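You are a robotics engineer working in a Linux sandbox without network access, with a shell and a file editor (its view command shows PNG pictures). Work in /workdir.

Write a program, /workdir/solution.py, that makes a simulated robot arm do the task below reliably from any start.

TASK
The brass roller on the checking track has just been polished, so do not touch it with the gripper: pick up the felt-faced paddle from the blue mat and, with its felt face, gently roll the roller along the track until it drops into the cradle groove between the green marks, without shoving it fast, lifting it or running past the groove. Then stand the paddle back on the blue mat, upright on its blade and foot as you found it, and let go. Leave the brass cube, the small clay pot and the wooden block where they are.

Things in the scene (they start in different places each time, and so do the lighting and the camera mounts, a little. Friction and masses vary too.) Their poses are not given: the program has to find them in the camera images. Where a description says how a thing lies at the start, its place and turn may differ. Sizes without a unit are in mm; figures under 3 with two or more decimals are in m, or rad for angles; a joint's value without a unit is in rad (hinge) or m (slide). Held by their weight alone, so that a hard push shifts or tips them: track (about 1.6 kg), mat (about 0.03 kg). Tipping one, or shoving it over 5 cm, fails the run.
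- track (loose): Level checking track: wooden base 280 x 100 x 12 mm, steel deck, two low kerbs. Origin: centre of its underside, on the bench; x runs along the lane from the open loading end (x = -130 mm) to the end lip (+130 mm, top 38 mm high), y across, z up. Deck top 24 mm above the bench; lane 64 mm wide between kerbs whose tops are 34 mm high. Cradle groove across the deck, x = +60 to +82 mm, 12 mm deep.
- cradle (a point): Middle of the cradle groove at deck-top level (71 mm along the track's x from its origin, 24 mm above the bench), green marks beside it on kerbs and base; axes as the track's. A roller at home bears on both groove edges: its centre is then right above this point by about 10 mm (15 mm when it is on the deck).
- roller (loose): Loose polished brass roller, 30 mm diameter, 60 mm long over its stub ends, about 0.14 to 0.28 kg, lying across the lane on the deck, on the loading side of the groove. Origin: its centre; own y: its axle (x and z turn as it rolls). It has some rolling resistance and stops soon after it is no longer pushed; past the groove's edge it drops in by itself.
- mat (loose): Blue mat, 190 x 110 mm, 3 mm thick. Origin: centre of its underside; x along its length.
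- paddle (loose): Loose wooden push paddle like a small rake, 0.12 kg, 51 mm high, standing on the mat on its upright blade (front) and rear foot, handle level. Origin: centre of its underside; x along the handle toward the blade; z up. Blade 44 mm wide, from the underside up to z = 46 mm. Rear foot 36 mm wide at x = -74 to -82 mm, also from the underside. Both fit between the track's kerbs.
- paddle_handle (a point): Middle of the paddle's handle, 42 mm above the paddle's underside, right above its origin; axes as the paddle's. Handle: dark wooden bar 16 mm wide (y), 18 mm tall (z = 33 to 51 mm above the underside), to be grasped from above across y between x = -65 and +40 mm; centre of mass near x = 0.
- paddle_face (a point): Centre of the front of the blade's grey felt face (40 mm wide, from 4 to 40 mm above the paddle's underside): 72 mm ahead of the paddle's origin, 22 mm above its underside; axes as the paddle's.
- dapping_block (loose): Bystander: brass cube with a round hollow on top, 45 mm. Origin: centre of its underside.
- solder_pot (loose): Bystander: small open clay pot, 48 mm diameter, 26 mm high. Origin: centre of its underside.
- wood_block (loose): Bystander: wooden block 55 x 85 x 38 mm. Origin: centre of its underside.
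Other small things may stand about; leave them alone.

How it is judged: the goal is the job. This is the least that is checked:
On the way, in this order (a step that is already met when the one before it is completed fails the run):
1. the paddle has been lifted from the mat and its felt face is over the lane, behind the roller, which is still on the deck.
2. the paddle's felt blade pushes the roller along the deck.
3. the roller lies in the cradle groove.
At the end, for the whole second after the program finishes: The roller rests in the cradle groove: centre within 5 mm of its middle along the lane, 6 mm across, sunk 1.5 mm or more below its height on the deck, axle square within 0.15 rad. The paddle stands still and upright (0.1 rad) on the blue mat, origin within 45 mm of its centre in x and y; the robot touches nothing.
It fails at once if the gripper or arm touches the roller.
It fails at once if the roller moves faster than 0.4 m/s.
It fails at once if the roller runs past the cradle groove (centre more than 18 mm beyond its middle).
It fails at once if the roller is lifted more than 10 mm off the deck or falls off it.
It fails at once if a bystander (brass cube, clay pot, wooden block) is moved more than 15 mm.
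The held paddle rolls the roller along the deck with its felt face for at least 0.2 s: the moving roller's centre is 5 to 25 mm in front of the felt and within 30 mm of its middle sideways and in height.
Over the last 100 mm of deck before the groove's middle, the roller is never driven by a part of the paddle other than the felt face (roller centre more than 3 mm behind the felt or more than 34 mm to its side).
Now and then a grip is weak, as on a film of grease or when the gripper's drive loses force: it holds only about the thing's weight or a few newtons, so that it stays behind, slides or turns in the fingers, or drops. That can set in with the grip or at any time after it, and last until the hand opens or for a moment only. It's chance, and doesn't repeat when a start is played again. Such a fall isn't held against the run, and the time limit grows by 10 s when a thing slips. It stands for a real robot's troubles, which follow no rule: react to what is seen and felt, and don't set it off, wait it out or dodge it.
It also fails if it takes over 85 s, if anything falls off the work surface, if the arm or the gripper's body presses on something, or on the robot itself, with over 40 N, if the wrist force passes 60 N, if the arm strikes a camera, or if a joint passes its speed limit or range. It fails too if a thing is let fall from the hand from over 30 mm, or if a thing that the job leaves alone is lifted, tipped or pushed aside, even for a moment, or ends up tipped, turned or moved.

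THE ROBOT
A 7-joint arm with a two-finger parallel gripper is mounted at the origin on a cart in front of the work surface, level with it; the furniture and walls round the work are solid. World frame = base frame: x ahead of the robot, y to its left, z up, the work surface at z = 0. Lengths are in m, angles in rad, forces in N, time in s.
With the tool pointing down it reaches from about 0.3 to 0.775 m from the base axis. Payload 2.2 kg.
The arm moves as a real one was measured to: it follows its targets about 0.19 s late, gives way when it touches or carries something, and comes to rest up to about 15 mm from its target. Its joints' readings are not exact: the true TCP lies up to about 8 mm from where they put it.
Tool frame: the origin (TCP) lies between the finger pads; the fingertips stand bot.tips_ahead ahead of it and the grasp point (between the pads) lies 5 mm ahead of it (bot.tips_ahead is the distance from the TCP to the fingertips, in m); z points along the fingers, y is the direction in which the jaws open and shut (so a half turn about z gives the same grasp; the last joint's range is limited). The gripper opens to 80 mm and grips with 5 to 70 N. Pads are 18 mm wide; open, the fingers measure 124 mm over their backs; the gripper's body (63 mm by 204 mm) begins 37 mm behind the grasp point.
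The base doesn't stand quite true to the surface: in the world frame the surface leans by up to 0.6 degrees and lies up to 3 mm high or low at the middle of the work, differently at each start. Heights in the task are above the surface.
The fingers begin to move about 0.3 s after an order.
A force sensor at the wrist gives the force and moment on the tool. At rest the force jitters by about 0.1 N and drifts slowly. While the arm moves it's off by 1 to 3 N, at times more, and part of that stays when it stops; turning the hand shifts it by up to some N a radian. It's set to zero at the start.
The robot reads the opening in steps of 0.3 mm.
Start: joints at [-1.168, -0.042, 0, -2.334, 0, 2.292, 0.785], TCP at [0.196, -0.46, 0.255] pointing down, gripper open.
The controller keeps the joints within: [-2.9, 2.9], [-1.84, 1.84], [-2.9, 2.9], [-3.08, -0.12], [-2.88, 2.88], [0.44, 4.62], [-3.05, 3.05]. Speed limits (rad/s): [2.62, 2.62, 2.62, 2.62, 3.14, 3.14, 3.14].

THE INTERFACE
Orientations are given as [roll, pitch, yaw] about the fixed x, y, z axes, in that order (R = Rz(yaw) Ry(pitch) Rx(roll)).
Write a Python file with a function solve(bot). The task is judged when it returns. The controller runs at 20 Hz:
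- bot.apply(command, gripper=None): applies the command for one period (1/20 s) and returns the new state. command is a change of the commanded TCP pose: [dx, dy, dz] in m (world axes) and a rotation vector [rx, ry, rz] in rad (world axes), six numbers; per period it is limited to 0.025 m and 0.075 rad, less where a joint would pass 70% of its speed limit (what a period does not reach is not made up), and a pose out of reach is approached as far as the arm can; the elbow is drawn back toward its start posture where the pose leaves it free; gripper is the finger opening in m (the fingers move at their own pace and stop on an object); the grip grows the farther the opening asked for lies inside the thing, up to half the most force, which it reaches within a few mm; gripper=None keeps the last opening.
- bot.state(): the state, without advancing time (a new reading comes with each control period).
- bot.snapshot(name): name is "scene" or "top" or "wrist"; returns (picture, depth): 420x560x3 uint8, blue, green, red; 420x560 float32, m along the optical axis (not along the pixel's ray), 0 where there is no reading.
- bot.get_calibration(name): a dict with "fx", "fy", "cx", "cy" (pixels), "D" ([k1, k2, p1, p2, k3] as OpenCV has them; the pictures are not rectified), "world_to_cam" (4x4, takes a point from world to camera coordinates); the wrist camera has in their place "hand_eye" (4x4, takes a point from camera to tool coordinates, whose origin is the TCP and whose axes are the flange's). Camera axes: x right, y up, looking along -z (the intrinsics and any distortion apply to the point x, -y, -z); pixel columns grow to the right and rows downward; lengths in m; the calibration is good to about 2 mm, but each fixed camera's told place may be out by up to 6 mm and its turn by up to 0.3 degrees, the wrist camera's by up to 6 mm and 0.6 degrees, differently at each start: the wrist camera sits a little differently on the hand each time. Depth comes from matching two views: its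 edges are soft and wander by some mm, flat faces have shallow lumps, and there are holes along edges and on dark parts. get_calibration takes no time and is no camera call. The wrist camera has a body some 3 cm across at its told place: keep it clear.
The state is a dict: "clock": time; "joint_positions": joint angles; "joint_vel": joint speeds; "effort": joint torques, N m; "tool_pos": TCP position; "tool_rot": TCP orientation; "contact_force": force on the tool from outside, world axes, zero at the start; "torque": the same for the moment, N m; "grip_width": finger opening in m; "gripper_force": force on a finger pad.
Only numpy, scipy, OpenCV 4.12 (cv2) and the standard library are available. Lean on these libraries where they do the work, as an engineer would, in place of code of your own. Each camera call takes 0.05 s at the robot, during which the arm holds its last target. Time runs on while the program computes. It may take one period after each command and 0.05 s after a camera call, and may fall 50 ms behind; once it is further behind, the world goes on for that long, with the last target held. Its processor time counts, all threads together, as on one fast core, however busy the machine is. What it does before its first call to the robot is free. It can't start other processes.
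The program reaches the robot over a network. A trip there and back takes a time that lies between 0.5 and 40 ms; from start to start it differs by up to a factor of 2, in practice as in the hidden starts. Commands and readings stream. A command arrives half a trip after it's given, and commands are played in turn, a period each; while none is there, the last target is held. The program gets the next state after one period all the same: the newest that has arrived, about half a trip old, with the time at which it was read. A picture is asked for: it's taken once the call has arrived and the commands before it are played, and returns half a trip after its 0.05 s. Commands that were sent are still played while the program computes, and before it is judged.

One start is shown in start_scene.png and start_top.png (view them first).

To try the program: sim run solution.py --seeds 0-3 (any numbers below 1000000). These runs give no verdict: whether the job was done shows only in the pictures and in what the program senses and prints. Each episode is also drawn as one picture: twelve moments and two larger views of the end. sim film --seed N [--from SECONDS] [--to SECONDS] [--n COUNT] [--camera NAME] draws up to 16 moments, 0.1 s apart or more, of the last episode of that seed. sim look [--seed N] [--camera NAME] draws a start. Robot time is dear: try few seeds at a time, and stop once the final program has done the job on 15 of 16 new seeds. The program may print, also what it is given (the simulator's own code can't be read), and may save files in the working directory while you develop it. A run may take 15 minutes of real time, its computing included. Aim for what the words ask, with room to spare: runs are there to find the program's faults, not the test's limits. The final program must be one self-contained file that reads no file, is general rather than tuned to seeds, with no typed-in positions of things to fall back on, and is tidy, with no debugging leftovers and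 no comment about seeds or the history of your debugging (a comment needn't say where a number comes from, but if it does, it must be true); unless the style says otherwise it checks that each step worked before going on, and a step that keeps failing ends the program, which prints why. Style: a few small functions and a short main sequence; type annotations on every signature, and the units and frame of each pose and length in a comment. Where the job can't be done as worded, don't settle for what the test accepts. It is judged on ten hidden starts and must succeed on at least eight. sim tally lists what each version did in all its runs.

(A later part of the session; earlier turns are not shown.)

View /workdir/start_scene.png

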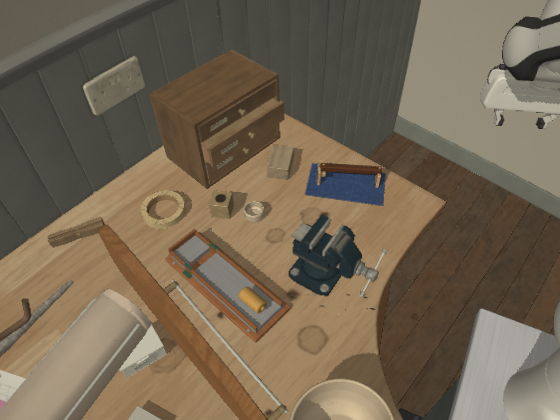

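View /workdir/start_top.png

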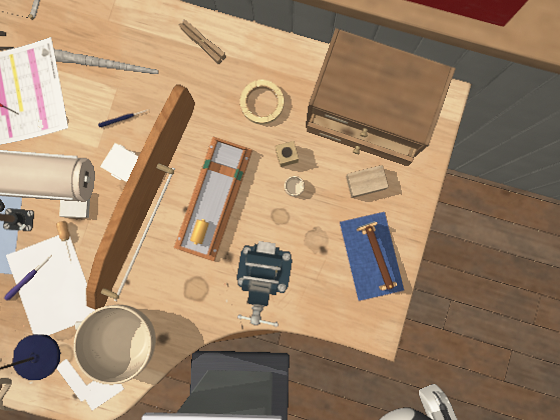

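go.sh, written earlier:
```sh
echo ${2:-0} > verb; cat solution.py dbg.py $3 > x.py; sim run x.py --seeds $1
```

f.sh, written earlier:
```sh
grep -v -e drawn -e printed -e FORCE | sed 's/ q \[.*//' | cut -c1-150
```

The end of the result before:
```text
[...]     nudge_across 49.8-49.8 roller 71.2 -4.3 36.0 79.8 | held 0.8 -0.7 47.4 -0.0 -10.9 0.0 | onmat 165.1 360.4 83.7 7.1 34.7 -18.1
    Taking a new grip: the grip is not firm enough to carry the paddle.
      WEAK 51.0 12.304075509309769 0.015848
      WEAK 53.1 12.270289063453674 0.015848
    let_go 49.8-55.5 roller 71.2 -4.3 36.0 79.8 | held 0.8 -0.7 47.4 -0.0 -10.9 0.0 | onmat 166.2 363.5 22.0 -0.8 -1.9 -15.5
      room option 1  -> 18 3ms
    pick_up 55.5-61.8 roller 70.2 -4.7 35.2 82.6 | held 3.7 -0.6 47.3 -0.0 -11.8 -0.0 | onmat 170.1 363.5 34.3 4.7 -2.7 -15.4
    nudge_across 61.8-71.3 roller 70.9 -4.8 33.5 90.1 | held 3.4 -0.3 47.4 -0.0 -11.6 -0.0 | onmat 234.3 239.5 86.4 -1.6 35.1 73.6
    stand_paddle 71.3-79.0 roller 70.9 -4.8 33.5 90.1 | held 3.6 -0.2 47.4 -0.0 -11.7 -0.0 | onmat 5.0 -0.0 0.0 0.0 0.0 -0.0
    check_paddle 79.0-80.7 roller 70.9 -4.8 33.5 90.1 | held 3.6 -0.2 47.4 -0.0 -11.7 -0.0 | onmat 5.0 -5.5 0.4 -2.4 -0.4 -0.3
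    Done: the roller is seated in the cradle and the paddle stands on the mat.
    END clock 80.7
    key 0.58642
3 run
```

```bash
cd /workdir && wc -l solution.py && sed -n 1,460p solution.py
```

```bash
cd /workdir && sed -n 461,1000p solution.py
```

```bash
cd /workdir && cat dbg.py inj.py go.sh f.sh ed.py; sim tally | tail -40
```

```text
895 solution.py
"""Roll the brass roller into the cradle groove with the felt paddle, then stand the paddle back.

Lengths are in m, angles in rad, forces in N, times in s. A pose is a 4x4 matrix that takes points
from a thing's own frame to the frame named in its comment. "World" is the base frame as the joint
readings give it. The track, mat and paddle frames are those of the task; the roller's x is its axle.

A roller that lies along the lane cannot roll along it, so it is first turned with the felt: eased
back toward the loading end to make room, then pushed off-centre on its end face.
"""
from __future__ import annotations

from bisect import bisect
from contextlib import suppress
from dataclasses import dataclass
from functools import lru_cache
from itertools import product
from typing import Any, Callable, Iterable, NamedTuple

import cv2
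import numpy as np
from numpy.linalg import inv, norm
from scipy.optimize import least_squares
from scipy.spatial.transform import Rotation

cv2.setNumThreads(1)
Array = np.ndarray

# Track frame, m.
DECK_Z, KERB_Z, LANE_Y, KERB_Y, OPEN_END_X, CRADLE_X = .024, .034, .032, .036, -.130, .071
TURN_FROM_X, TURN_TO_X = -.085, -.036  # where the roller is turned: short of the last 100 mm
CLEAR_Z = .045  # the blade's underside when it crosses over the kerbs
# Roller frame, m: radius and half the length, of the body and over the stubs.
ROLLER_R, BODY_X, STUB_R, STUB_X = .015, .025, .005, .030
# Paddle frame, m; boxes are [lowest corner, highest corner].
FELT_X, FELT_Y, BLADE_Y, HANDLE_Z = .072, .020, .022, .042
PADDLE = np.array([[[-.082, -.008, .033], [.066, .008, .051]],  # handle
                   [[.063, -.022, .000], [.069, .022, .046]],  # blade
                   [[.069, -.020, .004], [.072, .020, .040]],  # felt
                   [[.051, -.015, .010], [.063, .015, .036]],  # block behind the blade
                   [[-.082, -.018, .000], [-.074, .018, .039]]])  # foot
TAIL = np.array([[[-.082, -.008, .028], [.040, .008, .051]],  # handle and foot, with 5 mm to spare below
                 [[-.082, -.018, -.005], [-.074, .018, .039]]])
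# Tool frame, m.
HAND = np.array([[[-.032, -.102, -.125], [.032, .102, -.032]],  # gripper body
                 [[.053, .000, -.100], [.094, .040, -.060]]])  # wrist camera
PAD_FRONT_X, PAD_TOP_Z = .009, -.0045
OPEN, HANDLE_GONE = .046, .010  # finger openings, m
FIRM = 15.  # the least finger force of a sound grip, N
CARRY_Z, SURVEY_Z = .245, .27  # world heights of the TCP, m
LAGS = np.array([.15, .22, .27, .33, .42])  # the arm stands at the mean of its commands of so long ago, s
ROOM = .012  # wanted between the hand and the furniture, m
LEANS = (0., .08, -.08, .16, -.16, .24, -.24, .32, -.32)  # sideways tilts of the hand to try, rad
# Angles between the roller's axle and the lane, rad: from the first an overhanging felt squares it,
# the second is aimed for with the felt's edge.
ROLLABLE, TURNED = .72, .98
# OpenCV HSV ranges.
BLUE, GREEN = ((103, 35, 30), (130, 255, 255)), ((50, 40, 25), (95, 255, 255))
BRASS, BROWN = ((14, 110, 30), (35, 255, 255)), ((0, 60, 15), (17, 255, 210))
STEEL = ((0, 0, 30), (180, 65, 255))


class Failed(Exception):
    """A step cannot be done; the text says why."""


class Stuck(Failed):
    """The work cannot go on, though the arm can still move safely."""


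class Slipped(Exception):
    """The paddle has moved in the fingers or left them."""


# ---------------------------------------------------------------- geometry

def pose(x: float = 0, y: float = 0, z: float = 0,
         roll: float = 0, pitch: float = 0, yaw: float = 0) -> Array:
    t = np.eye(4)
    t[:3, :3] = Rotation.from_euler("xyz", [roll, pitch, yaw]).as_matrix()
    t[:3, 3] = x, y, z
    return t


DOWN = pose(roll=np.pi)  # the tool pointing down, its camera toward +x
# Tool in the paddle frame: over the centre of mass, leaning back so the camera sees past the felt.
GRASP = pose(.003, 0, HANDLE_Z, pitch=-.2) @ pose(z=.005) @ DOWN


def moved(t: Array, xyz: Array) -> Array:
    """Points given in frame t, in t's parent frame."""
    return xyz @ t[:3, :3].T + t[:3, 3]


def local(t: Array, xyz: Array) -> Array:
    """Points given in t's parent frame, in frame t."""
    return (xyz - t[:3, 3]) @ t[:3, :3]


def yaw_of(t: Array) -> float:
    return float(np.arctan2(t[1, 0], t[0, 0]))


def difference(a: Array, b: Array) -> Array:
    """Shift (m) and rotation vector (rad) from pose b to pose a, in their parent frame's axes."""
    return np.r_[a[:3, 3] - b[:3, 3], Rotation.from_matrix(a[:3, :3] @ b[:3, :3].T).as_rotvec()]


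def within(a: Array, b: Array, distance: float, angle: float) -> bool:
    d = difference(a, b)
    return bool(norm(d[:3]) < distance and norm(d[3:]) < angle)


def box_distance(xyz: Array, boxes: Array = PADDLE) -> Array:
    """Signed distance (m) from each point to the nearest box."""
    q = abs(xyz[:, None] - boxes.mean(1)) - (boxes[:, 1] - boxes[:, 0]) / 2
    return (norm(np.maximum(q, 0), axis=2) + np.minimum(q.max(2), 0)).min(1)


def thin(xyz: Array, count: int) -> Array:
    return xyz[np.random.default_rng(0).choice(len(xyz), min(count, len(xyz)), replace=False)]


def clusters(xyz: Array, cell: float) -> list[Array]:
    """Groups of points that touch on an x-y grid of `cell` m, largest first."""
    if not len(xyz):
        return []
    ij = ((xyz[:, :2] - xyz[:, :2].min(0)) / cell).astype(int)
    grid = np.zeros(ij.max(0) + 1, np.uint8)
    grid[tuple(ij.T)] = 1
    count, labels = cv2.connectedComponents(grid)
    label = labels[tuple(ij.T)]
    return sorted((xyz[label == k] for k in range(1, count)), key=len, reverse=True)


def rectangle(xyz: Array) -> tuple[Array, float, float]:
    """Pose (x along the long side), length and width (m) of the points' outline from above."""
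    centre, (a, b), angle = cv2.minAreaRect(xyz[:, :2].astype(np.float32))
    return pose(*centre, np.median(xyz[:, 2]), yaw=np.radians(angle + 90 * (b > a))), max(a, b), min(a, b)


def fit(xyz: Array, distance: Callable[[Array], Array], start: Array,
        axes: list[int]) -> tuple[Array, float]:
    """Pose near `start` that puts the points on a surface, and the share of them within 2 mm of it.

    `axes` picks which of x, y, z, roll, pitch and yaw may change.
    """
    p, free = local(start, xyz), np.eye(6)[axes]
    unit = np.array([1, 1, 1, 20, 20, 20])[axes]
    result = least_squares(lambda v: np.r_[distance(local(pose(*v @ free), p)), .2 * v / unit],
                           np.zeros(len(axes)), loss="cauchy", f_scale=.0015, x_scale=.002 * unit,
                           max_nfev=12, ftol=2e-3)
    return start @ pose(*result.x @ free), float(np.mean(abs(result.fun[:len(p)]) < .002))


def roomiest(options: Iterable[Any], bodies: Callable[[Any], Iterable[tuple[Array, Array]]], obstacles: Array) -> Any:
    """The first option that keeps ROOM from the obstacle points, else the best that stays clear of them.

    bodies(option) gives the boxes that the option moves, each with a pose in the obstacles' frame.
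    """
    best, most = None, 0.
    for option in options:
        room = np.inf
        for frame, boxes in bodies(option):
            p = local(frame, obstacles)
            p = p[(abs(p - boxes.mean((0, 1))) < np.ptp(boxes, axis=(0, 1))).all(1)]
            if len(p) > 2:  # two stray points are no obstacle
                room = min(room, np.partition(box_distance(p, boxes), 2)[2])
            if room <= most:
                break
        if room >= ROOM:
            return option
        if room > most:
            best, most = option, room
    if best is None:
        raise Stuck("there is no room for the hand")
    return best


# ---------------------------------------------------------------- vision

class Cloud(NamedTuple):
    xyz: Array  # points, m, world
    hsv: Array  # their colours
    eye: Array  # the camera's place, m, world

    def coloured(self, limits: tuple[tuple[int, ...], ...]) -> Array:
        return cv2.inRange(self.hsv[None], *limits)[0] > 0 if len(self.hsv) else np.zeros(0, bool)

    def part(self, keep: Array) -> Cloud:
        return Cloud(self.xyz[keep], self.hsv[keep], self.eye)

    def inside(self, frame: Array, low: list[float], high: list[float]) -> Cloud:
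        """The part within a box (m) in `frame`, a world pose."""
        return self.part(cv2.inRange(local(frame, self.xyz)[None], np.array(low), np.array(high))[0] > 0)

    def obstacles(self, frame: Array) -> Array:
        """Raised points round `frame` (a world pose on the bench), one per 4 mm cell; m, world."""
        xyz = self.inside(frame, [-.32, -.24, .04], [.28, .22, .22]).xyz
        return xyz[np.unique(np.round(xyz / .004) @ [1e6, 1e3, 1], return_index=True)[1]]


@lru_cache
def pixel_rays(fx: float, fy: float, cx: float, cy: float, lens: tuple[float, ...], step: int) -> Array:
    """Camera-frame point at 1 m depth for every `step`th pixel."""
    grid = np.dstack(np.meshgrid(np.arange(0., 560, step), np.arange(0., 420, step))).reshape(-1, 1, 2)
    n = cv2.undistortPoints(grid, np.array([[fx, 0, cx], [0, fy, cy], [0, 0, 1]]), np.array(lens))[:, 0]
    return np.c_[n[:, 0], -n[:, 1], -np.ones(len(n))]


def to_cloud(shot: tuple[Array, Array], cal: dict[str, Any], camera: Array, step: int) -> Cloud:
    """Coloured points of a snapshot, in the parent frame of the pose `camera`."""
    depth = cv2.medianBlur(shot[1], 3)
    if "hand_eye" in cal:  # close up, soft edges would trail false points from the fingers to the bench
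        depth[cv2.morphologyEx(depth, cv2.MORPH_GRADIENT, np.ones((5, 5))) > .12 * depth] = 0
    depth = depth[::step, ::step].ravel()
    hsv = cv2.cvtColor(shot[0][::step, ::step].copy(), cv2.COLOR_BGR2HSV).reshape(-1, 3)
    rays = pixel_rays(cal["fx"], cal["fy"], cal["cx"], cal["cy"], tuple(cal["D"]), step)
    return Cloud(moved(camera, rays * depth[:, None]), hsv, camera[:3, 3]).part(depth > 0)


def commonest(values: Array) -> float:
    """The mode of some lengths, m."""
    counts, edges = np.histogram(values, np.arange(values.min(), values.max() + .0012, .0006))
    return float(np.median(values[abs(values - edges[counts.argmax()] - .0003) < .0012]))


def mount_error(xyz: Array) -> Array:
    """Tool-frame shift that brings the finger pads, as seen in the tool frame, to their true place."""
    fingers = xyz[(abs(xyz[:, 2]) < .016) & (abs(xyz[:, 0]) < .025)]
    top = commonest(fingers[:, 2])
    x, y, _ = fingers[fingers[:, 2] > top + .002].T
    return pose(PAD_FRONT_X - commonest(x), -(commonest(y[y > 0]) + commonest(y[y < 0])) / 2, PAD_TOP_Z - top)


def find_mat(cloud: Cloud) -> Array | None:
    """World pose of the middle of the mat's top, x away from the robot."""
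    for blob in clusters(cloud.xyz[cloud.coloured(BLUE) & (abs(cloud.xyz[:, 2]) < .025)], .006)[:6]:
        mat, length, width = rectangle(blob)
        if abs(length - .19) < .025 and abs(width - .11) < .025:
            return mat if mat[:2, 0] @ mat[:2, 3] > 0 else mat @ pose(yaw=np.pi)
    return None


def find_track(cloud: Cloud) -> Array | None:
    """Rough world pose of the track: the pair of green marks that has the steel deck between them."""
    low = cloud.part((cloud.xyz[:, 2] > 0) & (cloud.xyz[:, 2] < .05))
    marks = [blob.mean(0) for blob in clusters(low.xyz[low.coloured(GREEN)], .008)[:8] if len(blob) > 5]
    steel = low.part(low.coloured(STEEL) & (low.xyz[:, 2] > .01))
    cradles = [pose(*(a + b)[:2] / 2, yaw=np.arctan2(b[0] - a[0], a[1] - b[1]))
               for a in marks for b in marks if .06 < norm(a - b) < .105]
    decks = [local(c, steel.inside(c, [-.21, -.045, 0], [.07, .045, .05]).xyz) for c in cradles]
    if not decks or max(map(len, decks)) < 300:
        return None
    cradle, deck = max(zip(cradles, decks), key=lambda pair: len(pair[1]))
    slope, offset = np.polyfit(deck[:, 0], deck[:, 1], 1)
    return cradle @ pose(0, offset, np.median(deck[:, 2]) - DECK_Z, yaw=np.arctan(slope)) @ pose(-CRADLE_X)


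def refine_track(cloud: Cloud, track: Array) -> Array:
    """The track's world pose, corrected by what a close view shows of its deck, kerbs and marks."""
    cloud = cloud.inside(track, [-.16, -.06, -.008], [.12, .06, .05])
    p = local(track, cloud.xyz)
    deck = cloud.coloured(STEEL) & (abs(p[:, 1]) < .028) & (abs(p[:, 2] - DECK_Z) < .014)
    if deck.sum() < 120:
        return track
    deck &= abs(p[:, 2] - np.median(p[deck, 2])) < .005
    track, _ = fit(thin(cloud.xyz[deck], 300), lambda q: q[:, 2] - DECK_Z, track, [2, 3, 4])
    for gate in (.016, .006):
        x, y, z = local(track, cloud.xyz).T
        error = y - KERB_Y * np.sign(y)
        kerb = (abs(z - KERB_Z) < .0012) & (abs(error) < gate)
        if kerb.sum() > 100:
            long = np.std(x[kerb]) > .04  # a short piece of kerb gives no direction
            slope, offset = np.polyfit(x[kerb], error[kerb], 1) if long else (0, error[kerb].mean())
            track = track @ pose(y=offset, yaw=slope)
    x, y, z = local(track, cloud.xyz).T
    green = x[cloud.coloured(GREEN) & (abs(z - KERB_Z) < .002)]
    if len(green) > 30 and np.ptp(np.percentile(green, [1, 99])) > .018:
        return track @ pose(np.percentile(green, [1, 99]).mean() - CRADLE_X)
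    end = np.percentile(x[deck], .3)
    if abs(end - OPEN_END_X) < .012 and ((x < end) & (abs(y) < .028) & (z < .015)).sum() > 30:
        return track @ pose(end - OPEN_END_X)
    return track


def find_roller(cloud: Cloud, track: Array, paddle: Array | None = None) -> Array | None:
    """The roller's pose in the track frame, yaw -0.6 to 2.5; `track` and `paddle` are world poses."""
    cloud = cloud.inside(track, [-.13, -.034, KERB_Z + .004], [.125, .034, .06])
    xyz = cloud.xyz[cloud.coloured(BRASS)]
    if paddle is not None:  # the blade is as yellow as brass: drop what is seen on it or along its edges
        p, eye = local(paddle, xyz), local(paddle, cloud.eye)
        sights = [p + (eye - p) * np.maximum((z - p[:, 2:]) / (eye[2] - p[:, 2:]), 0) for z in (.01, .03, .045)]
        xyz = xyz[np.min([box_distance(s, PADDLE[[0, 1, 3]]) for s in sights], axis=0) > .002]
    blobs = clusters(local(track, xyz), .003)
    if not blobs or len(blobs[0]) < 100:
        return None
    top = np.percentile(blobs[0][:, 2], 95)
    upper = blobs[0][blobs[0][:, 2] > top - .009]
    x, y, _ = upper[upper[:, 2] > top - .002].mean(0)
    tube, points = (lambda q: np.hypot(q[:, 1], q[:, 2]) - ROLLER_R), thin(upper, 250)
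    start = min((pose(x, y, top - ROLLER_R, yaw=a) for a in np.arange(0, np.pi, .2)),
                key=lambda t: abs(tube(local(t, points))).mean())
    roller, share = fit(points, tube, start, [1, 2, 5])
    first, last = np.percentile(local(roller, upper)[:, 0], [.5, 99.5])
    middle = (first + last) / 2
    if paddle is not None and last - first < 2 * BODY_X - .004:  # the far end is out of view
        middle = first + BODY_X if local(track @ roller, paddle[:3, 3])[0] < 0 else last - BODY_X
    yaw = (yaw_of(roller) + .6) % np.pi - .6
    return pose(*moved(roller, np.array([middle, 0, 0])), yaw=yaw) if share > .7 else None


def fit_paddle(cloud: Cloud, guess: Array, axes: list[int]) -> tuple[Array, float]:
    """The paddle's world pose near `guess`, and the share of the points there that fit it."""
    xyz = cloud.inside(guess, [-.09, -.028, .033], [.078, .028, .066]).xyz
    if len(xyz) < 150:
        return guess, 0.
    wide = abs(local(guess, xyz)[:, 1]) > .011
    return fit(np.r_[thin(xyz[wide], 200), thin(xyz[~wide], 250)], box_distance, guess, axes)


def find_paddle(cloud: Cloud) -> Array | None:
    """World pose of the paddle where it stands, from its dark handle."""
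    height = cloud.xyz[:, 2] - np.median(cloud.xyz[abs(cloud.xyz[:, 2]) < .015, 2])
    raised = cloud.coloured(BROWN) & (height > .041) & (height < .11)
    fits = []
    for blob in clusters(cloud.xyz[raised], .004)[:8]:
        handle, length, width = rectangle(blob)
        if .12 < length < .19 and width < .05:
            x, _, z = local(handle, blob).T
            slope, offset = np.polyfit(x, z, 1)
            top = handle @ pose(z=offset, pitch=-np.arctan(slope))
            fits += [fit_paddle(cloud, top @ pose(yaw=a) @ pose(.007, 0, -.05), [0, 1, 2, 4, 5]) for a in (0, np.pi)]
    paddle, share = max(fits, key=lambda pair: pair[1], default=(None, 0))
    return paddle if share > .7 else None


# ---------------------------------------------------------------- the arm

def coordinates(tool: Array, swing: float = 2.97) -> Array:
    """A world tool pose as x, y, z, roll, pitch, yaw of tool @ DOWN, the last joint within `swing` rad."""
    roll, pitch, yaw = Rotation.from_matrix((tool @ DOWN)[:3, :3]).as_euler("xyz")
    middle = np.arctan2(tool[1, 3], tool[0, 3]) + np.pi / 4
    turn = (yaw - middle + np.pi) % (2 * np.pi) - np.pi
    return np.r_[tool[:3, 3], roll, pitch, middle + np.clip(turn, -swing, swing)]


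def tool_at(six: Array) -> Array:
    """The inverse of coordinates."""
    return pose(*six) @ DOWN


class Arm:
    """Moves the tool between world poses, and takes out the error that friction leaves in the arm."""

    def __init__(self, bot: Any) -> None:
        self.bot, self.state = bot, bot.state()
        self.aim = self.tool  # where the tool is wanted, world
        self.times, self.commands = [-np.inf], [coordinates(self.aim)]
        self.trim = np.zeros(6)  # command less aim, as coordinates
        self.holding = False
        self.cal = bot.get_calibration("wrist")
        seen = to_cloud(bot.snapshot("wrist"), self.cal, self.cal["hand_eye"], 2)
        self.camera = mount_error(seen.xyz) @ self.cal["hand_eye"]  # tool frame

    @property
    def tool(self) -> Array:
        return pose(*self.state["tool_pos"], *self.state["tool_rot"])

    def tick(self, aim: Array, opening: float | None = None) -> None:
        """One control period toward a world tool pose; the trim rests while the fingers are ordered."""
        now = self.state["clock"]
        past = np.array([self.commands[bisect(self.times, now - lag) - 1] for lag in LAGS])
        shortfall = past.mean(0) - coordinates(self.tool, np.pi)
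        slow = (np.ptp(past, axis=0) < [.02, .02, .02, .08, .08, .08]).all()
        self.trim += (opening is None) * (.45 if slow else .05) * (shortfall - self.trim)
        command = coordinates(aim) + self.trim
        self.state = self.bot.apply(difference(tool_at(command), tool_at(self.commands[-1])), opening)
        self.aim = aim
        self.times.append(now)
        self.commands.append(command)
        if self.holding and self.state["grip_width"] < HANDLE_GONE:
            raise Slipped("the paddle left the fingers")
        if norm(self.state["contact_force"]) > 25:
            raise Failed("the arm has met something solid")

    def follow(self, goal: Array, shares: Array) -> None:
        """Pass through the given shares of the way to a world tool pose, one per period."""
        a, b = coordinates(self.aim), coordinates(goal)
        for share in shares:
            self.tick(tool_at(a + (b - a) * share))

    def move(self, goal: Array, speed: float = .3) -> None:
        """Go smoothly to a world tool pose at up to `speed` m/s."""
        way = coordinates(goal) - coordinates(self.aim)
        ticks = int(20 * max(norm(way[:3]) / speed, norm(way[3:]) / 1.3)) + 1
        steps = np.convolve(np.ones(ticks), np.bartlett(9)[1:-1])
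        self.follow(goal, np.cumsum(steps) / steps.sum())

    def settle(self, distance: float = .0015) -> None:
        """Wait, for a second at most, until the arm is within `distance` m of its target."""
        for count in range(20):
            self.tick(self.aim)
            if count >= 3 and within(self.tool, self.aim, distance, 10 * distance):
                break

    def fly(self, goal: Array, height: float) -> None:
        """Go to a world tool pose by way of the world TCP height `height` m."""
        if self.aim[2, 3] < height - .01:
            self.move(pose(z=height - self.aim[2, 3]) @ self.aim)
        self.move(pose(z=max(height - goal[2, 3], 0)) @ goal)
        if goal[2, 3] < height:
            self.move(goal, .22)
        self.settle(.004)

    def fingers(self, opening: float) -> None:
        """Set the finger opening, m, and wait until the fingers stand still."""
        self.holding = False
        for count in range(40):
            before = self.state["grip_width"]
            self.tick(self.aim, opening)
            if count >= 11 and abs(self.state["grip_width"] - before) < .0002:
                break

    def look(self) -> Cloud:
        shot = self.bot.snapshot("wrist")
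        self.state = self.bot.state()
        return to_cloud(shot, self.cal, self.tool @ self.camera, 2)

    def survey(self, place: Array) -> Cloud:
        """Look down on a world pose from high above."""
        self.fly(pose(*place[:2, 3], SURVEY_Z, yaw=yaw_of(place)) @ pose(-.04, .02, pitch=-.2) @ DOWN, SURVEY_Z - .05)
        return self.look()


# ---------------------------------------------------------------- the job

class Attitude(NamedTuple):
    """The paddle's roll, nose-down pitch and yaw in the track frame, rad."""
    lean: float
    pitch: float
    yaw: float


@dataclass
class Scene:
    mat: Array  # world pose of the middle of its top
    surveyed: Array  # the track's world pose as seen from high above
    track: Array  # the same as last seen from close by
    roller: Array  # pose in the track frame
    by_track: Array  # obstacle points, m, track frame
    by_mat: Array  # obstacle points, m, world
    ground: Array  # points of the bench and what is on it, m, track frame
    paddle: Array  # world pose where it was last seen
    stood: Array  # world pose from which it was last lifted
    grip: Array  # the paddle's pose in the tool frame when it was picked up
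    held: Array  # the same as last seen
    turning: bool = False  # whether the turning of the roller has begun
    last_stroke: float = 65.  # a stroke begun later leaves no time to put the paddle back, s
    heading: float | None = None  # the paddle's yaw in the mat frame as it was found, to a half turn
```

```text

def need(found: Array | None, name: str) -> Array:
    if found is None:
        raise Failed(f"cannot find {name}")
    return found


def survey_scene(arm: Arm) -> Scene:
    """Find the mat and the track from overhead, then the roller from above the track."""
    cal = arm.bot.get_calibration("top")
    top = to_cloud(arm.bot.snapshot("top"), cal, inv(cal["world_to_cam"]), 1)
    mat, rough = need(find_mat(top), "the blue mat"), need(find_track(top), "the track")
    close = arm.survey(rough @ pose(-.02))
    arm.tick(arm.aim, OPEN)
    track = refine_track(close, need(find_track(close), "the track from close by"))
    by_track = np.r_[local(rough, top.obstacles(rough)), local(track, close.obstacles(track))]
    by_track = by_track[(abs(by_track) > [.15, .055, .075]).any(1)]  # less the track and the roller
    ground = local(rough, top.inside(rough, [-.35, -.05, -.012], [.35, .05, .2]).xyz)
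    roller = need(find_roller(close, track), "the roller")
    return Scene(mat, track, track, roller, by_track, top.obstacles(mat), ground, mat, mat, inv(GRASP), inv(GRASP))


def leaning(paddle: Array, lean: float) -> Array:
    """The world pose of a standing paddle when it is tipped sideways by `lean` over its lower edge."""
    edge = -BLADE_Y * np.sign(lean)
    return paddle @ pose(y=edge, roll=lean) @ pose(y=-edge)


def check_grip(arm: Arm, scene: Scene, cloud: Cloud) -> None:
    """Measure where the paddle is in the fingers; raise Slipped if it is no longer fit to work with."""
    ahead = cloud.part(local(arm.tool, cloud.xyz)[:, 0] > PAD_FRONT_X + .005)
    for pitch in (0, .15, -.15, .35, -.35):
        paddle, share = fit_paddle(ahead, arm.tool @ pose(pitch=pitch) @ scene.held, [0, 1, 2, 4])
        if share > .7:
            scene.paddle, scene.held = paddle, inv(arm.tool) @ paddle
            break
    drift = difference(inv(scene.held), GRASP)
    if share <= .7 or (abs(drift[[0, 2, 4]]) > [.015, .007, .2]).any():
        raise Slipped("the paddle moved in the fingers")


def carry(arm: Arm, scene: Scene, goal: Array) -> None:
    """Take the paddle over the furniture to a world tool pose, if the grip has proved firm."""
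    if arm.state["gripper_force"] < FIRM or not within(inv(scene.held), inv(scene.grip), .004, .09):
        raise Slipped("the grip is not firm enough to carry the paddle")
    arm.fly(goal, CARRY_Z)


def locate_paddle(arm: Arm, scene: Scene) -> Array:
    """Look for the paddle, and for what is near it, where it was last seen; gives obstacle points (m, world)."""
    place = pose(*scene.paddle[:2, 3], yaw=yaw_of(scene.mat))
    cloud = arm.survey(place)
    scene.paddle = need(find_paddle(cloud), "the paddle standing upright")
    obstacles, mat = cloud.obstacles(place), find_mat(cloud)
    if mat is not None and norm(mat[:2, 3] - place[:2, 3]) < .06:
        scene.mat, scene.by_mat = mat, obstacles
    if abs(local(scene.track, place[:3, 3])[1]) < .1:  # it may have struck the roller as it fell
        roller = find_roller(cloud, refine_track(cloud, scene.surveyed), scene.paddle)
        scene.roller = scene.roller if roller is None else roller
    if scene.heading is None:
        scene.heading = np.pi * round(yaw_of(inv(scene.mat) @ scene.paddle) / np.pi)
    return obstacles


def pick_up(arm: Arm, scene: Scene) -> None:
    """Find the paddle, grasp its handle and lift it a little."""
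    obstacles = locate_paddle(arm, scene)

    def grasp(lean: float) -> Array:
        """World tool pose; leaning fingers tip the paddle's nose up as they shut, so they lean back more."""
        return scene.paddle @ pose(roll=lean) @ GRASP @ pose(pitch=.25 * abs(lean))

    lean = roomiest(LEANS, lambda a: [(pose(z=z) @ grasp(a), HAND) for z in (0, .03)], obstacles)
    arm.fly(pose(z=.035) @ grasp(lean), CARRY_Z - .05)
    paddle, share = fit_paddle(arm.look().inside(arm.tool, [.014, -.1, 0], [.2, .1, .2]), scene.paddle, [0, 1, 2, 5])
    if share < .7:
        raise Slipped("the paddle is not where it was seen")
    if scene.by_mat is obstacles:  # the mat was in the same high view, which errs by as much for both
        shift = pose(*(paddle - scene.paddle)[:3, 3])
        scene.mat, scene.by_mat = shift @ scene.mat, moved(shift, obstacles)
    scene.paddle = paddle
    arm.move(grasp(lean), .07)
    arm.settle()
    arm.fingers(0)
    if arm.state["grip_width"] < HANDLE_GONE or arm.state["gripper_force"] < FIRM:
        raise Slipped("the fingers have no firm hold")
    arm.holding, scene.held, scene.stood = True, inv(GRASP), leaning(scene.paddle, lean)
    arm.move(pose(z=.015) @ arm.aim, .06)
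    arm.settle(.004)
    check_grip(arm, scene, arm.look())
    if not within(inv(scene.held), GRASP, .007, .13):
        raise Slipped("the paddle did not come up with the hand")
    scene.grip = scene.held


def watch(arm: Arm, scene: Scene) -> None:
    """Update the grip, the track and the roller from one wrist picture."""
    cloud = arm.look()
    check_grip(arm, scene, cloud)
    scene.track = refine_track(cloud, scene.track)
    roller = find_roller(cloud, scene.track, scene.paddle)
    if roller is not None:
        scene.roller = roller


def tool_for(scene: Scene, felt: Array) -> Array:
    """World tool pose that puts the blade's underside below the felt's middle at `felt` (track frame)."""
    return scene.track @ felt @ pose(-FELT_X) @ inv(scene.held)


def felt_of(scene: Scene, tool: Array) -> Array:
    """The inverse of tool_for."""
    return inv(scene.track) @ tool @ scene.held @ pose(FELT_X)


def attitudes(pitches: Iterable[float], yaws: Iterable[float], heading: float = 0) -> list[Attitude]:
    """The paddle attitudes to try for a stroke along `heading` (rad, track frame), the plainest first."""
    tilts = sorted(product(LEANS, pitches, yaws), key=lambda t: 1.5 * abs(t[0]) + t[1] + abs(t[2]))
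    return [Attitude(lean, pitch, heading + yaw) for lean, pitch, yaw in tilts]


def with_room(scene: Scene, options: list[Attitude], path: Callable[[Attitude], list[Array]]) -> Attitude:
    """The attitude that leaves hand and paddle room along path(attitude), felt poses in the track frame."""
    def bodies(tilt: Attitude) -> Iterable[tuple[Array, Array]]:
        for felt in path(tilt):
            yield felt @ pose(-FELT_X), TAIL
            yield felt @ pose(-FELT_X) @ inv(scene.held), HAND

    return roomiest(options, bodies, scene.by_track)


def standoff(roller: Array, felt: Array) -> float:
    """How far ahead of a touching felt the roller's centre is, m; both poses in the track frame."""
    level = norm(felt[:2, 0])
    end_on = abs(felt[:3, 0] @ roller[:3, 0])
    side_on = np.sqrt(1 - min(end_on, 1) ** 2)
    depth = max(BODY_X * end_on + ROLLER_R * side_on, STUB_X * end_on + STUB_R * side_on)
    return (depth - felt[2, 0] * (roller[2, 3] - felt[2, 3])) / level


def kerb_gaps(roller: Array) -> tuple[float, float]:
    """The roller's play to the left and to the right kerb, m; its pose is in the track frame."""
    play = LANE_Y - BODY_X * abs(roller[1, 0]) - (ROLLER_R - .001) * abs(roller[0, 0])
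    return play - roller[1, 3], play + roller[1, 3]


def drawn_back(felt: Array, distance: float, height: float) -> Array:
    """A felt pose (track frame) taken back by `distance` m and up to `height` m, or by 4 mm at least."""
    x, y = -distance * felt[:2, 0] / norm(felt[:2, 0])
    return pose(x, y, max(height - felt[2, 3], .004)) @ felt


def lower_blade(arm: Arm, scene: Scene, start: Callable[[], Array]) -> None:
    """Glide down and forward to start(), a felt pose in the track frame, looking on the way."""
    here, near = felt_of(scene, arm.aim), drawn_back(start(), .007, CLEAR_Z)
    if norm(here[:3, 3] - near[:3, 3]) > .09 or here[:2, 0] @ near[:2, 0] < .5:
        scene.track = scene.surveyed
        carry(arm, scene, tool_for(scene, drawn_back(start(), .012, .072)))
        watch(arm, scene)
    elif abs(here[2, 0] - near[2, 0]) > .1:  # cross over with the tail at the higher of its two heights
        place, turn = (here, near) if near[2, 0] < here[2, 0] else (near, here)
        arm.move(tool_for(scene, pose(*place[:3, 3] - turn[:3, 3]) @ turn), .08)
    arm.move(tool_for(scene, drawn_back(start(), .007, CLEAR_Z)), .08)
    arm.settle(.003)
    watch(arm, scene)
    arm.move(tool_for(scene, start()), .05)
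    arm.settle(.002)


def stroke(arm: Arm, scene: Scene, next_felt: Callable[[Array], Array | None], ticks: int) -> None:
    """Look and move by turns, `ticks` periods at a time, then draw the blade back and up.

    next_felt takes the felt's pose and gives its next target (both in the track frame), or None when done.
    """
    for _ in range(60):
        watch(arm, scene)
        target = next_felt(felt_of(scene, arm.tool))
        if target is None:
            break
        arm.follow(tool_for(scene, target), np.arange(1, ticks + 1) / ticks)
    felt = felt_of(scene, arm.aim)
    ahead = (scene.roller - felt)[:2, 3] @ felt[:2, 0] / norm(felt[:2, 0])
    arm.move(tool_for(scene, drawn_back(felt, standoff(scene.roller, felt) + .011 - ahead, CLEAR_Z + .002)), .06)
    arm.settle(.004)
    watch(arm, scene)


def in_lane(x: float, y: float, tilt: Attitude) -> Array:
    """Felt pose in the track frame with the blade clear of the deck and the roller near the felt's middle."""
    centred = ROLLER_R * (1 + np.sin(tilt.pitch)) - .018 * np.cos(tilt.pitch)
    return pose(x, y, DECK_Z + max(.006 + BLADE_Y * abs(tilt.lean), centred), *tilt)


def roll_forward(arm: Arm, scene: Scene, to_kerb: bool = False) -> None:
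    """Roll the roller with the flat of the felt into the groove, or if `to_kerb`, askew to the right kerb."""
    def behind(roller: Array, tilt: Attitude) -> float:
        return roller[0, 3] - standoff(roller, in_lane(0, 0, tilt))

    first_yaw = yaw_of(scene.roller)
    lowest = .63 if first_yaw < 1.3 and not to_kerb else .07  # an overhanging felt squares a skew roller
    home = pose(CRADLE_X - .002, 0, DECK_Z + ROLLER_R, yaw=np.pi / 2)
    tilt = with_room(scene, attitudes(np.arange(lowest, .8, .08), [0]), lambda t: [
        in_lane(x, 0, t) for x in np.linspace(behind(scene.roller, t) - .02, behind(home, t), 12)])
    last = behind(home, tilt)

    def next_felt(felt: Array) -> Array | None:
        aim, turning_back = felt_of(scene, arm.aim)[0, 3], yaw_of(scene.roller) < min(first_yaw - .12, ROLLABLE)
        arrived = kerb_gaps(scene.roller)[1] < .004 if to_kerb else sunk(scene.roller)
        if arrived or turning_back or felt[0, 3] > last - .001:
            return None
        gently = felt[0, 3] < behind(scene.roller, tilt) - .002 or to_kerb or aim > last - .024
        return in_lane(min(aim + (.004 if gently else .009), last), 0, tilt)

    lower_blade(arm, scene, lambda: in_lane(behind(scene.roller, tilt) - .009, 0, tilt))
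    stroke(arm, scene, next_felt, 4)


def ease_back(arm: Arm, scene: Scene) -> None:
    """With the paddle turned round, slide the roller end first toward the loading end and the right kerb."""
    def before(x: float, tilt: Attitude) -> float:
        return x + standoff(scene.roller, in_lane(0, 0, tilt))

    def next_felt(felt: Array) -> Array | None:
        x, y = felt_of(scene, arm.aim)[:2, 3]
        to_go = x - before(TURN_FROM_X, tilt)
        if to_go < .002:
            return None
        if x > first - .012:
            return in_lane(x - .005, y, tilt)
        sideways = np.clip(.5 * (-.009 - scene.roller[1, 3]), -.002, .002)  # friction takes the roller along
        slant = tilt.yaw if sideways < 0 else np.pi  # and so does a slanted felt
        return in_lane(x - min(to_go, .009), np.clip(y + sideways, -.007, .007), tilt._replace(yaw=slant))

    options = attitudes([.2, .3, .55, .7], [0], np.pi + .1) + attitudes([.2, .3, .55, .7], [0], np.pi)
    tilt = with_room(scene, options, lambda t: [
        in_lane(before(x, t), 0, t) for x in np.linspace(scene.roller[0, 3] + .02, TURN_FROM_X, 4)])
    lower_blade(arm, scene, lambda: in_lane(before(scene.roller[0, 3], tilt) + .009, 0, tilt))
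    first = felt_of(scene, arm.aim)[0, 3]
    stroke(arm, scene, next_felt, 4)


def turn_roller(arm: Arm, scene: Scene) -> None:
    """Turn the roller to the left by pushing its rear end face, right of the stub, with the felt's edge."""
    beside = -.011  # where the felt's left edge bears: y, m, roller frame

    def edge_at(roller: Array, x: float, y: float, tilt: Attitude) -> Array:
        """Felt pose (track frame), over the right kerb, with its left edge at x, y (m, roller frame)."""
        height = KERB_Z + .003 + max(tilt.lean, 0) * .03
        return pose(*moved(roller, np.array([x, y, 0]))[:2], height, *tilt) @ pose(y=-FELT_Y)

    def next_felt(felt: Array) -> Array | None:
        edge = moved(felt, np.array([0, FELT_Y, .004]))
        gap = -BODY_X - local(at_rest, edge)[0]
        if gap > .002:
            return edge_at(at_rest, min(.005 - gap, .001) - BODY_X, beside, tilt)
        along, across, _ = local(scene.roller, edge)
        roller = scene.roller @ pose(along + BODY_X)  # the blade hides the end that it touches
        missed = along > .004 - BODY_X and across < -ROLLER_R
        enough = TURNED if roller[0, 3] < TURN_TO_X - .008 else ROLLABLE + .08
        if missed or yaw_of(roller) > enough or roller[0, 3] > TURN_TO_X or kerb_gaps(roller)[0] < .0005:
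            return None
        return edge_at(roller, .003 - BODY_X, beside - .002, tilt)  # that end swings right as the roller turns

    done = pose(scene.roller[0, 3] + .02, yaw=TURNED)
    options = attitudes([.03], [0, -.1, .12, -.2], .2) + attitudes([.15], [0, -.1, .12, -.2], .2)
    tilt = with_room(scene, options, lambda t: [
        pose(-back) @ edge_at(r, -BODY_X, beside, t) for r in (scene.roller, done) for back in (0, .028)])
    lower_blade(arm, scene, lambda: pose(-.010) @ edge_at(scene.roller, -BODY_X, beside, tilt))
    watch(arm, scene)
    at_rest, scene.turning = scene.roller, True
    stroke(arm, scene, next_felt, 3)


def nudge_across(arm: Arm, scene: Scene) -> None:
    """Seat a roller that lies in the groove with a stub on a kerb, by pushing that end with the felt."""
    side = np.sign(scene.roller[1, 3])

    def beside(y: float, tilt: Attitude) -> Array:
        """Felt pose (track frame) that touches the top of the end face when the roller's centre is at y, m."""
        return pose(CRADLE_X, y + side * BODY_X, DECK_Z + .026, *tilt) @ pose(z=-.014)

    def next_felt(felt: Array) -> Array | None:
        y = (felt_of(scene, arm.aim) @ pose(z=.014))[1, 3] - side * BODY_X
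        if seated(scene.roller) or side * y < -.002:
            return None
        return beside(y - side * .002, tilt)

    first = scene.roller[1, 3] + side * .006
    tilt = with_room(scene, attitudes([.6, .75, .9, 1.1], [0], -side * np.pi / 2),
                     lambda t: [beside(y, t) for y in (first + side * .012, 0)])
    lower_blade(arm, scene, lambda: beside(first, tilt))
    stroke(arm, scene, next_felt, 4)


def sunk(roller: Array) -> bool:
    """Whether the roller (pose in the track frame) has dropped into the groove."""
    return bool(roller[2, 3] < DECK_Z + ROLLER_R - .0015 and abs(roller[0, 3] - CRADLE_X) < .012)


def seated(roller: Array) -> bool:
    """Whether it lies square and fully down, which it can only with both stubs between the kerbs."""
    return sunk(roller) and roller[2, 3] < DECK_Z + .0105 and abs(yaw_of(roller) - np.pi / 2) < .07


def bring_roller_home(arm: Arm, scene: Scene) -> None:
    """Choose stroke after stroke by how the roller lies, until it is seated in the groove."""
    while True:
        roller, yaw = scene.roller, yaw_of(scene.roller)
        if seated(roller):
            return
        if arm.state["clock"] > scene.last_stroke:
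            raise Stuck("the roller is not seated in the groove, and time is up")
        # Turning to ROLLABLE takes the roller forward and to the left; rolling it back right takes more deck.
        to_turn = ROLLABLE + .08 - yaw
        needed = .03 * to_turn + .010 * (roller[1, 3] + .016 * to_turn > .005)
        no_deck = roller[0, 3] + needed > TURN_TO_X
        if sunk(roller):
            nudge_across(arm, scene)
        elif yaw > ROLLABLE - .1 * no_deck:
            roll_forward(arm, scene)
        elif no_deck and roller[0, 3] > TURN_FROM_X + .012 and not scene.turning or roller[0, 3] > TURN_TO_X - .005:
            ease_back(arm, scene)
        elif yaw > .15 and kerb_gaps(roller)[0] < .004:
            roll_forward(arm, scene, to_kerb=True)
        else:
            turn_roller(arm, scene)


def spot_on_mat(scene: Scene) -> Array:
    """World pose for the paddle on the mat, as near its middle as leaves the hand room."""
    spots = (leaning(scene.mat @ pose(y=y, yaw=scene.heading) @ pose(.005), a)
             for a in LEANS for y in (0, .012, -.012, .024, -.024))
    return roomiest(spots, lambda spot: [(spot @ inv(scene.held), HAND)], scene.by_mat)


def spot_in_lane(arm: Arm, scene: Scene) -> Array | None:
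    """World pose for the paddle in the lane behind the roller, if it is there and would stand safely."""
    felt = felt_of(scene, arm.aim)
    ahead = np.sign(felt[0, 0])
    blade = scene.roller[0, 3] - ahead * (standoff(scene.roller, felt) + .010)
    foot = blade - ahead * .15
    ground = scene.ground[norm(scene.ground[:, :2] - [foot, 0], axis=1) < .035, 2]
    if norm(felt[:2, 3] - [blade, 0]) > .09 or abs(blade) > .115 or len(ground) < 500 or ground.max() > .05:
        return None
    pitch = 0 if abs(foot) < .13 else -.16  # beyond the deck the foot stands on the bench
    return scene.track @ pose(blade, 0, DECK_Z, 0, pitch, np.pi * (ahead < 0)) @ pose(-FELT_X)


def stand_paddle(arm: Arm, scene: Scene) -> None:
    """Carry the paddle to the mat and stand it there."""
    spot = spot_on_mat(scene)
    carry(arm, scene, pose(z=.02) @ spot @ inv(scene.held))
    check_grip(arm, scene, arm.look())
    set_down(arm, scene, spot)


def set_down(arm: Arm, scene: Scene, spot: Array) -> None:
    """Lower the paddle onto a world pose until the wrist feels the support, let go and rise."""
    arm.move(pose(z=.005) @ spot @ inv(scene.held), .05)
    arm.settle(.002)
    free = arm.state["contact_force"][2]
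    for _ in range(24):
        arm.tick(pose(z=-.0005) @ arm.aim)
        if arm.state["contact_force"][2] - free > 2.5:
            break
    scene.paddle = spot
    arm.fingers(OPEN)
    arm.move(pose(z=.05) @ arm.aim, .1)


def check_paddle(arm: Arm, scene: Scene) -> None:
    """Make sure that the paddle stands upright near the middle of the mat."""
    arm.move(pose(z=.10) @ arm.aim)
    arm.settle(.004)
    cloud = arm.look().inside(arm.tool, [-.3, -.3, .05], [.3, .3, .4])
    scene.paddle, share = fit_paddle(cloud, scene.paddle, list(range(6)))
    mat = find_mat(cloud)
    on_mat = inv(scene.mat if mat is None else mat) @ scene.paddle
    if share < .7 or abs(on_mat[:2, 3]).max() > .04 or on_mat[2, 2] < np.cos(.1):
        raise Slipped("the paddle does not stand properly on the mat")


def safe_spot(arm: Arm, scene: Scene) -> Array:
    """Bring the paddle above the nearest place where it can stand, and give its world pose there."""
    if within(arm.aim, scene.stood @ GRASP, .04, .3):
        return scene.stood
    spot = spot_in_lane(arm, scene)
    if spot is not None:
        arm.move(tool_for(scene, drawn_back(felt_of(scene, arm.aim), .015, CLEAR_Z)), .06)
        arm.move(pose(z=.02) @ spot @ inv(scene.held), .08)
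        return spot
    spot = spot_on_mat(scene)
    above = pose(z=.02) @ spot @ inv(scene.held)
    arm.fly(above, 0 if within(arm.aim, above, .05, .5) else CARRY_Z)
    return spot


def let_go(arm: Arm, scene: Scene) -> None:
    """After a slip: stand the paddle down if it is still in the fingers, and open them."""
    with suppress(Slipped):
        if arm.holding and arm.state["grip_width"] > HANDLE_GONE:
            return set_down(arm, scene, safe_spot(arm, scene))
    if arm.holding:
        scene.paddle = arm.tool @ scene.held
    arm.fingers(OPEN)


def attempt(arm: Arm, scene: Scene) -> None:
    """One go at what is left of the job; the paddle goes back on the mat even if the roller is stuck."""
    pick_up(arm, scene)
    try:
        bring_roller_home(arm, scene)
    except Stuck:
        stand_paddle(arm, scene)
        raise
    stand_paddle(arm, scene)
    check_paddle(arm, scene)


def solve(bot: Any) -> None:
    try:
        arm = Arm(bot)
        scene = survey_scene(arm)
        for _ in range(4):
            try:
                attempt(arm, scene)
                print("Done: the roller is seated in the cradle and the paddle stands on the mat.")
                return
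            except Slipped as slip:
                print(f"Taking a new grip: {slip}.")
                scene.last_stroke = 75.  # a slip earns 10 s
                let_go(arm, scene)
        raise Failed("the paddle keeps slipping")
    except Failed as reason:
        print(f"Stopped: {reason}.")
```

```text

# ---- development hooks
import time as _t, pickle as _pk, os as _os
def fmt(t): return ' '.join('%.1f'%v for v in np.r_[t[:3,3]*1e3, np.degrees(Rotation.from_matrix(t[:3,:3]).as_euler('xyz'))])
VERB=int(open('verb').read()); _A=[]; _S=[]
def _wrap(name):
    f=globals()[name]
    def g(arm,*a,**k):
        if not _A: _A.append(arm)
        if a and len(_A)<2: _A.append(a[0])
        t=arm.state['clock']
        try: return f(arm,*a,**k)
        finally:
            s=a[0] if a else None
            print('%s %.1f-%.1f'%(name,t,arm.state['clock']), ('roller %.1f %.1f %.1f %.1f'%(*(s.roller[:3,3]*1e3),np.degrees(yaw_of(s.roller)))+' | held '+fmt(inv(s.held)@DOWN)+' | onmat '+fmt(inv(s.mat)@s.paddle)+' q '+str(arm.state['joint_positions'][[0,2,3,6]].round(2))) if s else '')
    globals()[name]=g
for _n in 'survey_scene pick_up roll_forward ease_back turn_roller nudge_across stand_paddle check_paddle let_go'.split(): _wrap(_n)
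_w=watch
def watch(arm,s):
    t=_t.process_time(); old=s.roller; _w(arm,s); t=_t.process_time()-t
    if VERB:
        f=felt_of(s,arm.tool)
        print('  %.1f r %.1f %.1f %.1f %.1f%s felt %s cor %s F %s %dms'%(arm.state['clock'],*(s.roller[:3,3]*1e3),np.degrees(yaw_of(s.roller)),'?'*(old is s.roller),fmt(f),(local(s.roller,moved(f,np.array([0,.02,.004])))[:2]*1e3).round(1),arm.state['contact_force'].round(1),t*1e3))
_r=roomiest
def roomiest(options,bodies,obs):
    options=list(options); t=_t.process_time(); o=_r(options,bodies,obs); t=_t.process_time()-t
    i=[k for k,x in enumerate(options) if x is o][0]
    if i or VERB:
        rm=lambda k:min(np.sort(box_distance(local(t,obs),b))[2] for t,b in bodies(options[k]))*1e3
        print('  room option',i,np.round(o,2) if isinstance(o,tuple) else '','-> %.0f'%rm(i),'%dms'%(t*1e3))
    return o
_tk=Arm.tick; _F=[0,0]
def _tick(self,*a,**k):
    _tk(self,*a,**k); f=norm(self.state['contact_force'])
    if self.holding and self.state['gripper_force']<25 and self.state['clock']>_F[1]+2: _F[1]=self.state['clock']; print('  WEAK %.1f'%_F[1],self.state['gripper_force'],self.state['grip_width'])
    if f>4.5 and self.state['clock']>_F[0]+1: _F[0]=self.state['clock']; print('  FORCE %.1f'%_F[0],self.state['contact_force'].round(1))
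Arm.tick=_tick
_tc=to_cloud
def to_cloud(shot,cal,cam,step):
    _S.append((shot,cal,cam,step)); return _tc(shot,cal,cam,step)
_solve=solve
def solve(bot):
    try:
        _solve(bot); arm,sc=_A[0],_A[1]; print('END clock %.1f'%arm.state['clock'])
        if arm.state['clock']<78 and not arm.holding:
            c=arm.survey(sc.mat); print('TRUE paddle',fmt(inv(find_mat(c))@find_paddle(c)),'mat moved',fmt(inv(sc.mat)@find_mat(c)))
            c=arm.survey(sc.surveyed@pose(.04)); t=refine_track(c,sc.surveyed); t=refine_track(c,t); print('TRUE roller',fmt(find_roller(c,t)),'track moved',fmt(inv(sc.surveyed)@t))
    finally:
        k='%.5f'%abs(bot.get_calibration('top')['world_to_cam'][1,3]); print('key',k)
        _os.makedirs('data/r'+k,exist_ok=True)
        for i,x in enumerate(_S):
            if i<6 or i%4==0 or i>len(_S)-5: _pk.dump(x,open('data/r%s/%03d.pkl'%(k,i),'wb'))
_PLAN={'0.62114':(19.5,.6,.022),'0.60798':(11.1,.6,.022),'0.60945':(12.0,.6,.022),'0.58642':(32,99,.0157),'0.59246':(18.5,99,.01575)}
_s2=solve
class _B:
    def __init__(s,b):
        s.b=b; s.last=None; s.on=False; s.done=False; s.plan=_PLAN.get('%.5f'%abs(b.get_calibration('top')['world_to_cam'][1,3]))
    def __getattr__(s,k): return getattr(s.b,k)
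    def apply(s,c,g=None):
        t=s.b.state()['clock']
        if g is not None: s.last=g
        if s.plan and not s.done and t>s.plan[0]:
            if t>s.plan[0]+s.plan[1] or s.last>0: s.done=True; g=s.last
            else: g=s.plan[2]
        return s.b.apply(c,g)
def solve(bot): _s2(_B(bot))
echo ${2:-0} > verb; cat solution.py dbg.py $3 > x.py; sim run x.py --seeds $1
grep -v -e drawn -e printed -e FORCE | sed 's/ q \[.*//' | cut -c1-150
import re
s=open('solution.py').read()
def rep(a,b):
    global s
    assert s.count(a)==1,(s.count(a),a); s=s.replace(a,b)
def fn(name,new):
    global s
    m=re.search(r'^def %s\(.*?(?=\n\n\n|\Z)'%name,s,re.S|re.M); assert m,name
    s=s[:m.start()]+new.strip('\n')+s[m.end():]
def save(): open('solution.py','w').write(s.rstrip('\n')+'\n')
versions 1-5: 42 runs
version 6, x.py: 1 runs, on seeds 16; peak wrist force 1 N, highest fall 0 mm, largest shift of a thing to be left alone 0 mm
version 7, x.py: 1 runs, on seeds 16; peak wrist force 2 N, highest fall 0 mm, largest shift of a thing to be left alone 0 mm
version 8, x.py: 1 runs, on seeds 9; peak wrist force 3 N, highest fall 6 mm, largest shift of a thing to be left alone 0 mm
version 9, idn.py: 1 runs, on seeds 9; peak wrist force 1 N, highest fall 0 mm, largest shift of a thing to be left alone 0 mm
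version 10, x.py: 1 runs, on seeds 9; peak wrist force 3 N, highest fall 0 mm, largest shift of a thing to be left alone 0 mm
version 11, x.py: 5 runs, on seeds 11-13,17-18; peak wrist force 19 N, highest fall 7 mm, largest shift of a thing to be left alone 0 mm
version 12, x.py: 2 runs, on seeds 12,14; peak wrist force 3 N, highest fall 1 mm, largest shift of a thing to be left alone 0 mm
version 13, x.py: 1 runs, on seeds 14; peak wrist force 3 N, highest fall 0 mm, largest shift of a thing to be left alone 0 mm
version 14, x.py: 4 runs, on seeds 10-11,15,21; peak wrist force 4 N, highest fall 1 mm, largest shift of a thing to be left alone 0 mm
version 15, x.py: 1 runs, on seeds 10; peak wrist force 3 N, highest fall 0 mm, largest shift of a thing to be left alone 0 mm
version 16, x.py: 8 runs, on seeds 24-31; peak wrist force 4 N, highest fall 1 mm, largest shift of a thing to be left alone 0 mm
version 17, x.py: 5 runs, on seeds 25-26,28-30; peak wrist force 4 N, highest fall 130 mm, largest shift of a thing to be left alone 0 mm
The program as it stands hasn't run.
```

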